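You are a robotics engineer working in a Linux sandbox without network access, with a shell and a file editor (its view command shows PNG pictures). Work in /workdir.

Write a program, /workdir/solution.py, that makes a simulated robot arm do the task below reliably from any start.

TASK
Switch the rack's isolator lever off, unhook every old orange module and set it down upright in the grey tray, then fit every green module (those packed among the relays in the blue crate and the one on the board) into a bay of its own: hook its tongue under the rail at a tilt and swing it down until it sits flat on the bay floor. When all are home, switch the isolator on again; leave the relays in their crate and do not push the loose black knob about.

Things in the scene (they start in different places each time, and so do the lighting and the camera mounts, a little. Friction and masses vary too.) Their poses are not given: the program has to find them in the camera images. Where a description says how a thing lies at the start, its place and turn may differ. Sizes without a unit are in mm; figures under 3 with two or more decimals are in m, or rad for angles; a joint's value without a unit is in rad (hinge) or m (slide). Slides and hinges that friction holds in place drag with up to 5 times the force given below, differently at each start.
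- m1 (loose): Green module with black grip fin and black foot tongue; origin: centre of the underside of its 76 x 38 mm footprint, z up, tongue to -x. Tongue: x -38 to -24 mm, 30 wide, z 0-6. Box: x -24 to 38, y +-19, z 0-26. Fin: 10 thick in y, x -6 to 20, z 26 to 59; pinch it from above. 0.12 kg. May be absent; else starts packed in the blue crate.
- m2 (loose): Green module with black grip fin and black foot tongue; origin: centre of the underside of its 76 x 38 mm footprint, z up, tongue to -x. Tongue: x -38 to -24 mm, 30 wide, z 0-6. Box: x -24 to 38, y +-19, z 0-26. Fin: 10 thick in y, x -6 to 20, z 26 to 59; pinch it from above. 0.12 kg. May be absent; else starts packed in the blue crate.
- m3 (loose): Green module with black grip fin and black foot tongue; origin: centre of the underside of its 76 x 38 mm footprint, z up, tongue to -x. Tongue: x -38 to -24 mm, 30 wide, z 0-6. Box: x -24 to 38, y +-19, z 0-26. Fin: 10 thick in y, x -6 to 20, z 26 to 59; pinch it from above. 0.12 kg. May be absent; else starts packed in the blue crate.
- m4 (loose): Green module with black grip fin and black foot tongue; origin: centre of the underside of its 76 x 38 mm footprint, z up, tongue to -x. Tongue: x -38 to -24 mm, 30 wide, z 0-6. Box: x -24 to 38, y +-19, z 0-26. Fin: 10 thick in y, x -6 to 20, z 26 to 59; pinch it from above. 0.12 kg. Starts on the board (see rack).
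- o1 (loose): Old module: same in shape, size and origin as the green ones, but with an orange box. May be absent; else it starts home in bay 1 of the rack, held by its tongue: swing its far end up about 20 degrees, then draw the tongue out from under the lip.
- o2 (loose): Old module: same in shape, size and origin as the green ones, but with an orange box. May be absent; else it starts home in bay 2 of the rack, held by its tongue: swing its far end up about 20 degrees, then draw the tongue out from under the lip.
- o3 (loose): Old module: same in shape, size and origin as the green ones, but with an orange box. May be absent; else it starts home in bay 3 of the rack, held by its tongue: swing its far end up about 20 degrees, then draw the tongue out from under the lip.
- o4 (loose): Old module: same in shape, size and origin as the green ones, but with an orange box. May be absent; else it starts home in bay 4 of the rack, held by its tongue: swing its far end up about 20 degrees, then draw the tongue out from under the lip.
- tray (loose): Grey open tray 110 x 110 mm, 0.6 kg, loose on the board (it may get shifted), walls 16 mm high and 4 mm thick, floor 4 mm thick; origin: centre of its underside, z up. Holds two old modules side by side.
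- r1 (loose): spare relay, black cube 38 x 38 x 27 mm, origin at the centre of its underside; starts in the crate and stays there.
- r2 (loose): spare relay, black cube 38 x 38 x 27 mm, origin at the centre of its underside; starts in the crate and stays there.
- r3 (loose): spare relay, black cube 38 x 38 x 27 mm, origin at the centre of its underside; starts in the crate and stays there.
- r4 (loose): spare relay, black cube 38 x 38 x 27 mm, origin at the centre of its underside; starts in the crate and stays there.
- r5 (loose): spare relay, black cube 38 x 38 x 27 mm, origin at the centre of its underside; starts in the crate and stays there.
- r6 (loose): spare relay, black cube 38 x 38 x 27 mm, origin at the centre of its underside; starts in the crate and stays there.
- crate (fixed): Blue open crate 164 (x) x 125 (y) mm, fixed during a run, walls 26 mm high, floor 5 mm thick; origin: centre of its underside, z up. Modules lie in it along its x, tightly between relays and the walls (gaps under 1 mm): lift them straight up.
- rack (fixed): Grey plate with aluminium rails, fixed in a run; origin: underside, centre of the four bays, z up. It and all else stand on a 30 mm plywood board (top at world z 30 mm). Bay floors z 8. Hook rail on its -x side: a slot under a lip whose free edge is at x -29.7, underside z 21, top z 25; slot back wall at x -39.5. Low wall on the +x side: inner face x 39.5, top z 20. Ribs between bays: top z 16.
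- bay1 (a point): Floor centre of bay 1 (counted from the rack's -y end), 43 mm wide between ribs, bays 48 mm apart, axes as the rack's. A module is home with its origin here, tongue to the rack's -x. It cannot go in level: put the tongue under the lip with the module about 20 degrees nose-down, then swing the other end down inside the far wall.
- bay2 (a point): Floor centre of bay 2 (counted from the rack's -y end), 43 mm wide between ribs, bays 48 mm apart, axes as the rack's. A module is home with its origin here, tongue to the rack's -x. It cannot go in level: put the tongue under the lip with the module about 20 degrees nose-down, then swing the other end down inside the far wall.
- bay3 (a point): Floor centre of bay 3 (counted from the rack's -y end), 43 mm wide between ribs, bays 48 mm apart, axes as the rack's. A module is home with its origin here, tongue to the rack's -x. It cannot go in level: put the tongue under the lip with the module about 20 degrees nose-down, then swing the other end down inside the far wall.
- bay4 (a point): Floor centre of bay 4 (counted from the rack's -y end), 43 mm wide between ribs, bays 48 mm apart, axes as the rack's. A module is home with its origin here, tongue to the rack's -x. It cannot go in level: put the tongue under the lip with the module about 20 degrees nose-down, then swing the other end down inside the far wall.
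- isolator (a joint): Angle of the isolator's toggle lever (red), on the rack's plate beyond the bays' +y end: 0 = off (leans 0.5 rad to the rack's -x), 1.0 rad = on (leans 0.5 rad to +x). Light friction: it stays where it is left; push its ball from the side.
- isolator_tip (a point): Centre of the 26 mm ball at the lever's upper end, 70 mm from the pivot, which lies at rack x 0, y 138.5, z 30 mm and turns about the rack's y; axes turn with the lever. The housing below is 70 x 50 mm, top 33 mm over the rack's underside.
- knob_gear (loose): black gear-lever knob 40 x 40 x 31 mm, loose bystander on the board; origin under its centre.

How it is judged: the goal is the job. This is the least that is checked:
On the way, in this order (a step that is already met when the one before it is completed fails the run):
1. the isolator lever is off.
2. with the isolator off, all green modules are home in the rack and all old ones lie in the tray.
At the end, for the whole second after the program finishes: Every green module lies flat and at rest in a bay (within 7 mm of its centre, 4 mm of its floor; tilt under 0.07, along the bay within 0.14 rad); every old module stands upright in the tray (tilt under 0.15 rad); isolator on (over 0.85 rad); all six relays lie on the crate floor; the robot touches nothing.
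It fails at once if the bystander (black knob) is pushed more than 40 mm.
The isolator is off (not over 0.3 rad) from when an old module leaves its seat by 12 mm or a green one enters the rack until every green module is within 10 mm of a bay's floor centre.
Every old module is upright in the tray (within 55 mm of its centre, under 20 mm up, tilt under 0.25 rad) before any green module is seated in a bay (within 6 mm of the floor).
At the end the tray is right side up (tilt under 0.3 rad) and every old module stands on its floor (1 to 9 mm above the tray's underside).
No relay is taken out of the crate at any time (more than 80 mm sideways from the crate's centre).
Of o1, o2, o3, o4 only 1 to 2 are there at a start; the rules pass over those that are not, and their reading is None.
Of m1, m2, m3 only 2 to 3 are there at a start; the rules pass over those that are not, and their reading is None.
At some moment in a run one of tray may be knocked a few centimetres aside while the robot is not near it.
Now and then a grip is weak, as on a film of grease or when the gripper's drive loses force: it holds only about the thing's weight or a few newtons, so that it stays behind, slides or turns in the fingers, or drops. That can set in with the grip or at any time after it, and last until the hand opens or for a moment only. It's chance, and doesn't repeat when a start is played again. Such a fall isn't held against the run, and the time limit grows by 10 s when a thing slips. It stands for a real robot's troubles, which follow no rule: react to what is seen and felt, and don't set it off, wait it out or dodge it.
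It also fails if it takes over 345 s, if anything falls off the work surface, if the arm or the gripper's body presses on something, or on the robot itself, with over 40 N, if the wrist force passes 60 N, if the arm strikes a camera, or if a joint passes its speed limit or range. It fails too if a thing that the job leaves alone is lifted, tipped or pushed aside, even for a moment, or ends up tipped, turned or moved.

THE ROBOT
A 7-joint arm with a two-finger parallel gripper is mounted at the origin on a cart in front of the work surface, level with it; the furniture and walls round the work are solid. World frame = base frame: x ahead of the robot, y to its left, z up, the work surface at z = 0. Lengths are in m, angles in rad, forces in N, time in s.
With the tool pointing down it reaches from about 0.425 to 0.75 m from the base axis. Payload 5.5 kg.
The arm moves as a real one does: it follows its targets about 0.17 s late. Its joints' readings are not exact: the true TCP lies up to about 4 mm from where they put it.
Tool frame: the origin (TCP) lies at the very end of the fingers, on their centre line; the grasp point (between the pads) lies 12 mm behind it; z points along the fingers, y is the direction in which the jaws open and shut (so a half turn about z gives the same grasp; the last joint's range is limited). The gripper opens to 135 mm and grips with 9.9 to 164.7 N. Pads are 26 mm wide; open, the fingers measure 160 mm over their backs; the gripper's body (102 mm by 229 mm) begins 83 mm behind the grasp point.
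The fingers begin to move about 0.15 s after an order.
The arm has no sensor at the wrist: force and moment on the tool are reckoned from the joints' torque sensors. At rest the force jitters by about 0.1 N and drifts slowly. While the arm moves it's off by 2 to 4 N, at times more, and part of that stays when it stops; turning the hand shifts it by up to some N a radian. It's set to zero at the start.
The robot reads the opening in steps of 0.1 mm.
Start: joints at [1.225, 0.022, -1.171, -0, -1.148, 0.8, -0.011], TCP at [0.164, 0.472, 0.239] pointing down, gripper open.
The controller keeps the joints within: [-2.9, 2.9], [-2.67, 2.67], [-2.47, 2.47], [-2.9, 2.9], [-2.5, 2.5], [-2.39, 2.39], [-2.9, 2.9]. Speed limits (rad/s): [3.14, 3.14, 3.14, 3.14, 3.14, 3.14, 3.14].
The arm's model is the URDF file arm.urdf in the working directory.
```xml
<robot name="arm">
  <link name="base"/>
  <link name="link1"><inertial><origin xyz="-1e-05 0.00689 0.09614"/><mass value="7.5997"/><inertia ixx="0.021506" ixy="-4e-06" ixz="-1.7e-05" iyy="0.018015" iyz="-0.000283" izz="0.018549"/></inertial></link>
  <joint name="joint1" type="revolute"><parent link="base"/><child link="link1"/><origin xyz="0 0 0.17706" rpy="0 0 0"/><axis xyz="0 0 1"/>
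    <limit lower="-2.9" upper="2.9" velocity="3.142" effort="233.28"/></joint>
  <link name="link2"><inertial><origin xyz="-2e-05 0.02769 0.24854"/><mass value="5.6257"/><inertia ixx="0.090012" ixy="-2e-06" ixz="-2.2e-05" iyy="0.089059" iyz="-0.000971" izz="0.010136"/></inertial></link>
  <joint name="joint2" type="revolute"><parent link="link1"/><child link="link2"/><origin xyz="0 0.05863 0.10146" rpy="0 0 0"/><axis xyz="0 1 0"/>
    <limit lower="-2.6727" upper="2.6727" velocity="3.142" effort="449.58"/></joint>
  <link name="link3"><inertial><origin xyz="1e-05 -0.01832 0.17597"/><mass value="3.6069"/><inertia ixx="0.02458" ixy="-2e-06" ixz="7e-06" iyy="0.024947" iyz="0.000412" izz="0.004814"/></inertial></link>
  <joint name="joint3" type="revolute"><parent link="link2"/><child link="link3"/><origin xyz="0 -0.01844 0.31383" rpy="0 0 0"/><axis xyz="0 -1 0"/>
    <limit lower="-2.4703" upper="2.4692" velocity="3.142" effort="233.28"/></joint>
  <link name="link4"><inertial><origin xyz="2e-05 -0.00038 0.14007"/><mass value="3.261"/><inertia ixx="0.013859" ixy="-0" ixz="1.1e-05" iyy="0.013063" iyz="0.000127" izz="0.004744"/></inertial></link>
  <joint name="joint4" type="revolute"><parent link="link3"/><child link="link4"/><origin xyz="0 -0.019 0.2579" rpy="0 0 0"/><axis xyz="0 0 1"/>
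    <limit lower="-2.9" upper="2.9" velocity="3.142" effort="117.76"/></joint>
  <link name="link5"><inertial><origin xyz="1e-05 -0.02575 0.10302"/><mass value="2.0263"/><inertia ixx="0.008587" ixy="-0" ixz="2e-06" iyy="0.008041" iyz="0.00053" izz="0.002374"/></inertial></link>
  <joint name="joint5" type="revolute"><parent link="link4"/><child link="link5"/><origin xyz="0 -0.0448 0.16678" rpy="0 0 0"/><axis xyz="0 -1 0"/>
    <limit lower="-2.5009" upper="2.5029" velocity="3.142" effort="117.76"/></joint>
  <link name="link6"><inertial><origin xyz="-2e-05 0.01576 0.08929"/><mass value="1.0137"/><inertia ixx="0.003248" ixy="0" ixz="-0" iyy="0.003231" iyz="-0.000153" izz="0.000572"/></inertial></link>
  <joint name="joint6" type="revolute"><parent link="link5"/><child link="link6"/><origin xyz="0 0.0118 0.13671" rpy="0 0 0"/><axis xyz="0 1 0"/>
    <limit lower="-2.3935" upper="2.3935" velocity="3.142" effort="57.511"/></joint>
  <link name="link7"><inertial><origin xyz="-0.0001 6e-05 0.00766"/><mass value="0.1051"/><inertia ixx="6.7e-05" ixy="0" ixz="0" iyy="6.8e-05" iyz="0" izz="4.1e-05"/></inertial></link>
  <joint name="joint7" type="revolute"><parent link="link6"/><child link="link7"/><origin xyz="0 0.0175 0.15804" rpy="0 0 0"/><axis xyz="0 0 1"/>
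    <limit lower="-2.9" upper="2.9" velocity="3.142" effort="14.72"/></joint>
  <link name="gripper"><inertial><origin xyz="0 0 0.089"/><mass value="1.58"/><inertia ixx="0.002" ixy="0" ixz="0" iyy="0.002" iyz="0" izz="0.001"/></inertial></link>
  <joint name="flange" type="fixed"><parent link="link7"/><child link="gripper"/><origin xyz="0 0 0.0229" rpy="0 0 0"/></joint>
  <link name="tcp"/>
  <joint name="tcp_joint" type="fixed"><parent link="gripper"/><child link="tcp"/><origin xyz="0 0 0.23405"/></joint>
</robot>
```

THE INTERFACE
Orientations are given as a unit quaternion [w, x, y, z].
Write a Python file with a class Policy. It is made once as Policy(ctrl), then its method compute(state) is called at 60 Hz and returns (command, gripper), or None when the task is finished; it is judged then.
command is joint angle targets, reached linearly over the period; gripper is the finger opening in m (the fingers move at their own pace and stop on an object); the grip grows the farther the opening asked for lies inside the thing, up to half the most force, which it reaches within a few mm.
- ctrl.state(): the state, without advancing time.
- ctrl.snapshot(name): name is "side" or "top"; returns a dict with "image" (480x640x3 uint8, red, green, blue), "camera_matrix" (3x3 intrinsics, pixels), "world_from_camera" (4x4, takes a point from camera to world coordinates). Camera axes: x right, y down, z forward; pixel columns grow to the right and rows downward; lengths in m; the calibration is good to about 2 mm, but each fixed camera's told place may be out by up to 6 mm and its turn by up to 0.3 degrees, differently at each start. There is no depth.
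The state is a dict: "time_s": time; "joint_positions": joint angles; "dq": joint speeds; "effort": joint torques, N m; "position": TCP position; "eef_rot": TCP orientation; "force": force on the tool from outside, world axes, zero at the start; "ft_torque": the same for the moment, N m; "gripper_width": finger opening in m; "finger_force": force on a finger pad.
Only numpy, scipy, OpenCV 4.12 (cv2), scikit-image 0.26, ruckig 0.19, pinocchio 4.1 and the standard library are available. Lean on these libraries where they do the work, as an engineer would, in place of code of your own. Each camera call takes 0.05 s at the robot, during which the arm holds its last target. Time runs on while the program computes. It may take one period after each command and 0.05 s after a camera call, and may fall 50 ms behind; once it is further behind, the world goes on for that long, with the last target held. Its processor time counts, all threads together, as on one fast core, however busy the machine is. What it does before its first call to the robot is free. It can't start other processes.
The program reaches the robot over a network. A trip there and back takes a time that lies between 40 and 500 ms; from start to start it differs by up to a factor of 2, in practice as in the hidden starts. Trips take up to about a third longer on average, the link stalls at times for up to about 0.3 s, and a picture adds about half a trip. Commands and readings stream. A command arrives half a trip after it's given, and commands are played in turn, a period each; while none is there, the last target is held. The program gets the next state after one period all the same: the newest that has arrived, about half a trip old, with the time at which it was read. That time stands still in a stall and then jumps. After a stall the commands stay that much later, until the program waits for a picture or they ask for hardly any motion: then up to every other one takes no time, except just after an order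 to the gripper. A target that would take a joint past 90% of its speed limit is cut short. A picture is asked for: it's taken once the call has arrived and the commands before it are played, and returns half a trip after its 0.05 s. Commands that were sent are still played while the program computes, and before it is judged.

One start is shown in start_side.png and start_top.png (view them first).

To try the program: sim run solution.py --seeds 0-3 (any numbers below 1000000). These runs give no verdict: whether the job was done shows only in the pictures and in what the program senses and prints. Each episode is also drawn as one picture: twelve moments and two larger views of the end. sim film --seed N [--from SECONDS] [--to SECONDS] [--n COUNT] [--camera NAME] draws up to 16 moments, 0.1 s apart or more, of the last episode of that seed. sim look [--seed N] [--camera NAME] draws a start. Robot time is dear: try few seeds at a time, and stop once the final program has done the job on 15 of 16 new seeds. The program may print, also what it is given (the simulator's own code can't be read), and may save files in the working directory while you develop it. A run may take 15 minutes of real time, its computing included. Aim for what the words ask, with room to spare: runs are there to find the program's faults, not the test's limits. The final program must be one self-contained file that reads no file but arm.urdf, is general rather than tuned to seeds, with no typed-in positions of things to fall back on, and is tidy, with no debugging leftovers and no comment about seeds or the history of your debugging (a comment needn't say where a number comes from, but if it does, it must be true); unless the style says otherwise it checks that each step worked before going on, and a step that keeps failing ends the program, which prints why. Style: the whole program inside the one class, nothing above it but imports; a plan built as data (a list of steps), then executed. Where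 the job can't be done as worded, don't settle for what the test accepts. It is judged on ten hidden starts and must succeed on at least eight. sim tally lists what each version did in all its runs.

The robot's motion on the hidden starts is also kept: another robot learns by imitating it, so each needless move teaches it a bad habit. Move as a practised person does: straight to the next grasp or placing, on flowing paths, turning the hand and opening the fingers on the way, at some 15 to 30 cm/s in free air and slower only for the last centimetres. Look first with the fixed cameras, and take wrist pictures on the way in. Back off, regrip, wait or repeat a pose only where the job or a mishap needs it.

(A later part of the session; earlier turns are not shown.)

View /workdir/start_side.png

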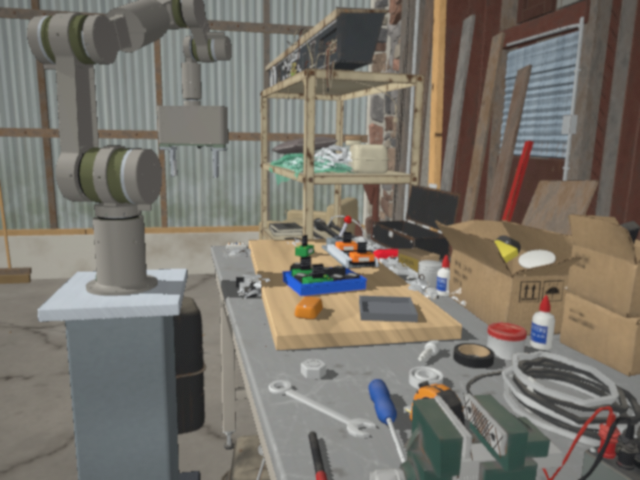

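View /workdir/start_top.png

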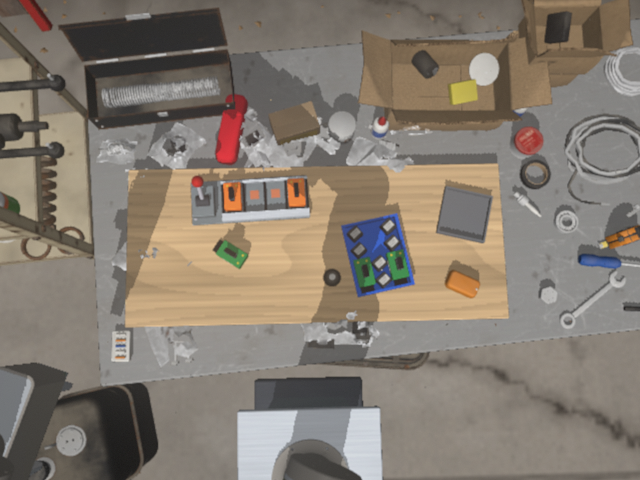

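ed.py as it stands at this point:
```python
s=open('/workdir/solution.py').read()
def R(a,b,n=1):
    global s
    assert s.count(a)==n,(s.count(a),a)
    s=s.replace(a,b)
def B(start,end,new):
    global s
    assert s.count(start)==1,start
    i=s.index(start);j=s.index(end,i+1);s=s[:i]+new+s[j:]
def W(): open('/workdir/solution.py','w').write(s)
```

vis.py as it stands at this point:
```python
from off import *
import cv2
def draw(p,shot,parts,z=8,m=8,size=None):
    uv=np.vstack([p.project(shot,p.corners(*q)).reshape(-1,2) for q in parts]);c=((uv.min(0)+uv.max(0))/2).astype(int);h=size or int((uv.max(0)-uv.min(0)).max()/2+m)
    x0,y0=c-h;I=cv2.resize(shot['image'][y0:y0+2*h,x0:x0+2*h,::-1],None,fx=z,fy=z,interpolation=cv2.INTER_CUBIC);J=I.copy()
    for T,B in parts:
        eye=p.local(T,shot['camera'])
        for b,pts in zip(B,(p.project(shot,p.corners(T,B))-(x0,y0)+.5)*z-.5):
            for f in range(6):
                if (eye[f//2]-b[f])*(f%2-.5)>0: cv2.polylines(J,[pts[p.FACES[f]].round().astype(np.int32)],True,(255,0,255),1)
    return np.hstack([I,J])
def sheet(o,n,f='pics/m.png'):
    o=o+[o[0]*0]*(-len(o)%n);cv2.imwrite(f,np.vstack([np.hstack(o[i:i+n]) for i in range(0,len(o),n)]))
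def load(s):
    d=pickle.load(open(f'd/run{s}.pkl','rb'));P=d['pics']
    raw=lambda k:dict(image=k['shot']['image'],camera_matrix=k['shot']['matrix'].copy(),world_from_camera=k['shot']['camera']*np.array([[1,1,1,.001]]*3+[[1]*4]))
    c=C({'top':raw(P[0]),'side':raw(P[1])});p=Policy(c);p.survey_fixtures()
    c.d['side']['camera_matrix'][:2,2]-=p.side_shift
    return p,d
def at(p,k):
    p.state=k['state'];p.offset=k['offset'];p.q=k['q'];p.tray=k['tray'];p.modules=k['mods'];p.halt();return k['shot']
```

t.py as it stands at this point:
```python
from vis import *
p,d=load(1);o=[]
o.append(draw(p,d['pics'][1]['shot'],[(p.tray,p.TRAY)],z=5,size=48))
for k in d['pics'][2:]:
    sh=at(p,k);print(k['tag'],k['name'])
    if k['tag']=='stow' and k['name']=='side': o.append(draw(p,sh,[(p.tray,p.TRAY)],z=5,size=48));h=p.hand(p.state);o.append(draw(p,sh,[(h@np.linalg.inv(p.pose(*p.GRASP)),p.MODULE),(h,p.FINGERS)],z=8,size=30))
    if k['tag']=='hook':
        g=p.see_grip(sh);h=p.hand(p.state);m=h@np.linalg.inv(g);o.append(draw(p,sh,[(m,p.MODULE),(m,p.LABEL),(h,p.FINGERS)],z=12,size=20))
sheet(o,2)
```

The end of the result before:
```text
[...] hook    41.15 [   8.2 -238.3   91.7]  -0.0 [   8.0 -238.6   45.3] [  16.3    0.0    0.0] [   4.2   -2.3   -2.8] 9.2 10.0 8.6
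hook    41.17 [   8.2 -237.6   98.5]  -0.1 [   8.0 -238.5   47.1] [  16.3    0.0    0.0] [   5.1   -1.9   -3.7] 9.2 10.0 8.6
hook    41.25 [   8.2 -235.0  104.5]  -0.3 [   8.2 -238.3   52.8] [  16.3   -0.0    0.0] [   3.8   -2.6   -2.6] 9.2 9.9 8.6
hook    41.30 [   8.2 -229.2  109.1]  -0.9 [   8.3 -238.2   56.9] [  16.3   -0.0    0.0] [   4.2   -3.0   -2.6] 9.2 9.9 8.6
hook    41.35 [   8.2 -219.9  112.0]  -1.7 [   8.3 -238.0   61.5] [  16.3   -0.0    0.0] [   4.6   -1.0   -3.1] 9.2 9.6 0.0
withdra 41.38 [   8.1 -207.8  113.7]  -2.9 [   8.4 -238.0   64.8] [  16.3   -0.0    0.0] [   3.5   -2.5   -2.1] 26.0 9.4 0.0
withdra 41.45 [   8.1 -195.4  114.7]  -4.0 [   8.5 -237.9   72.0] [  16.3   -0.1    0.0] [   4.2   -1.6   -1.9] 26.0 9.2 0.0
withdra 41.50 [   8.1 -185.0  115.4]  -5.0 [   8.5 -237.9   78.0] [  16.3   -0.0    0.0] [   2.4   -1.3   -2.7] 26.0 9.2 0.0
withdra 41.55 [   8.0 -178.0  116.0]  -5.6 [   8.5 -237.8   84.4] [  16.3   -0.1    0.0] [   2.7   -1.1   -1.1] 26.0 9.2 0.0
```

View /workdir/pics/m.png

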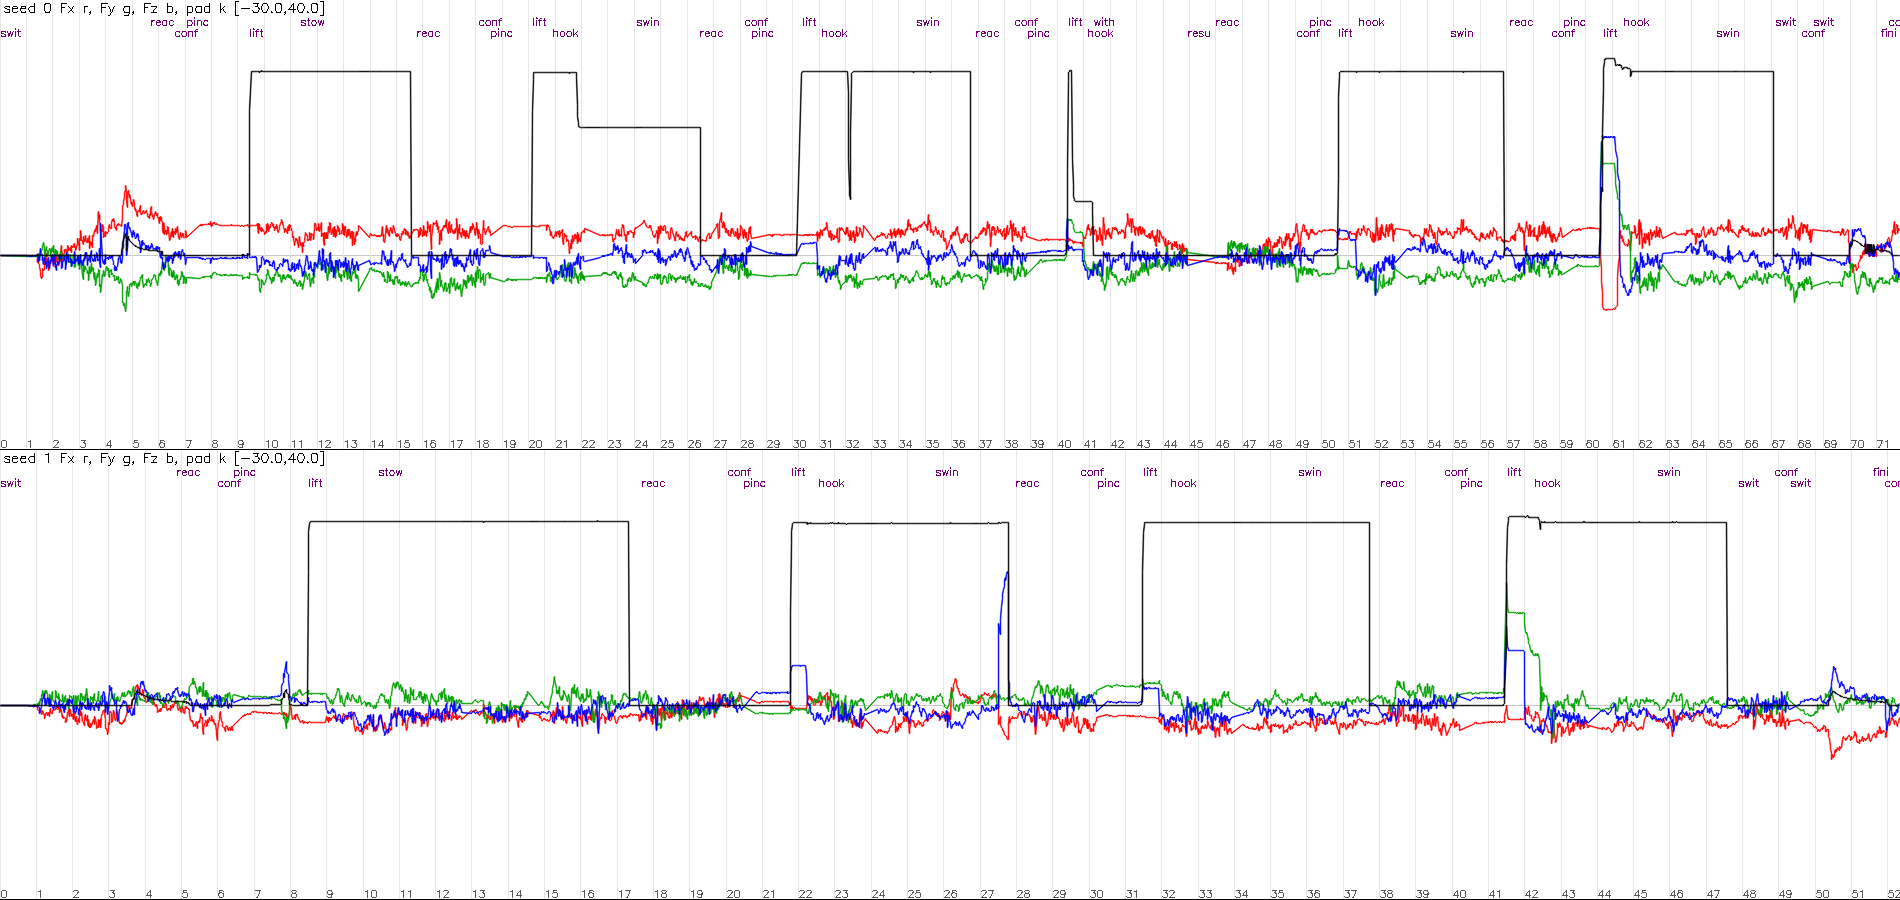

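```bash
cd /workdir; python - <<'E'
from ed import *
R('''(-24, 38, -19, 19, 0, 26, 1),
''','''(-24, 38, -19, 19, 0, 26, 1), (-24, 38, -19, 19, 26, 26, 3),
''')
R('''np.hypot(0.7, blur)''','''np.hypot(shot["blur"], blur)''')
R('"matrix": matrix}','"matrix": matrix, "blur": self.BLUR[name]}')
R('    BOARD = 30 ','    BLUR = {"top": 0.7, "side": 1.0}    # pixels\n\n    BOARD = 30 ')
W()
E
cat > t.py <<'E'
from vis import *
P=[(mk(d),d) for d in (pickle.load(open(f'd/s{s}.pkl','rb')) for s in range(16))]
for sh in (.1,.3):
    Policy.fit.__defaults__=((1.5,0),(),sh);O=[];G=[]
    for p,d in P:
        top=p.look('top')
        for m in p.find_modules(top,True):
            e=np.linalg.inv(p.in_bay(p.nearest_bay(m),-38,0,0))@m;O.append(np.r_[e[:2,3],p.angles(e)*100])
    O=np.array(O);print(sh,O.mean(0),O.std(0),abs(O).max(0))
S=[]
for s in (0,1):
    p,d=load(s)
    for k in d['pics'][2:]:
        if k['tag']=='hook': S.append((p,k))
def f(p,k,blur,sh,lab):
    side=dict(at(p,k),blur=blur);hand=p.hand(p.state)
    def scene(x):
        m=hand@p.pose(x[0],0,x[1],0,x[2]/40)@p.pose(*-np.array(p.GRASP));l=np.array([-8,22,-19,-19,7,19,0.])
        if len(x)>3: l[[0,1,4,5]]+=x[3:]
        elif lab: l[[0,1,4,5]]=lab
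        return [(m,p.MODULE),(m,[(*l[:6],0)]),(hand,p.FINGERS)]
    return p.fit(side,scene,np.zeros(3 if lab else 7),(1.5,0,0),shade=sh)
for p,k in S: print(f(p,k,1.,.3,None))
for b in(.8,1.,1.2,1.4):
  for sh in (.1,.5):
    r=[f(p,k,b,sh,(-8,22,7,19)) for p,k in S];print(b,sh,np.mean([e for x,e in r]).round(2),np.array([x[2]/.4 for x,e in r]))
E
OMP_NUM_THREADS=1 python t.py
```

```text
0.1 [-0.46  0.21  0.24 -1.26  1.76] [0.3  0.58 0.36 1.57 1.59] [0.88 1.62 0.94 3.71 4.82]
0.3 [-0.63  0.45  0.33 -0.23  2.41] [0.47 0.42 0.33 1.88 1.76] [1.69 1.17 1.02 4.09 6.39]
(array([ 0.  , -0.74,  0.78,  0.74,  1.82, -1.81, -3.04]), np.float64(4.16729804944232))
(array([-2.28,  1.99,  0.98, -0.71,  0.02, -1.38, -2.47]), np.float64(4.385031311205141))
(array([-1.01,  4.48,  0.5 , -0.14,  0.4 , -1.28, -2.25]), np.float64(3.9003746447495637))
(array([-0.54,  1.72, -0.65, -0.72,  0.71, -0.55, -0.92]), np.float64(3.7214536861932057))
(array([ 3.71,  0.67, -0.08, -1.92, -1.98, -1.68, -1.41]), np.float64(6.63276771906372))
(array([ 0.48,  2.07, -1.55, -4.57, 13.63, -1.97,  0.52]), np.float64(7.5106167114657225))
(array([ 0.4 ,  1.43,  1.24, -0.6 ,  0.71, -0.79, -0.08]), np.float64(7.223861027861192))
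0.8 0.1 3.46 [ 0.31  2.19  1.57 -1.69 -5.93 -3.49 -1.77]
0.8 0.5 8.01 [-0.85  4.49  1.8  -0.19 -1.16  1.44  4.59]
1.0 0.1 3.34 [ 0.35  2.59 -0.39 -3.1  -5.64 -7.29  0.67]
1.0 0.5 7.7 [-0.86  3.52  1.52 -0.9   1.28 -3.34  4.33]
1.2 0.1 3.4 [ 3.57  3.09  0.79 -3.31 -2.9  -5.04  0.08]
1.2 0.5 7.61 [-1.2   5.36  1.44 -1.21 -0.83 -3.08  3.02]
1.4 0.1 3.51 [ 4.1   4.25 -0.32 -3.5  -4.49 -8.25 -3.09]
1.4 0.5 7.67 [ 1.05  4.05  0.55 -1.77 -0.63 -4.42  0.85]
```

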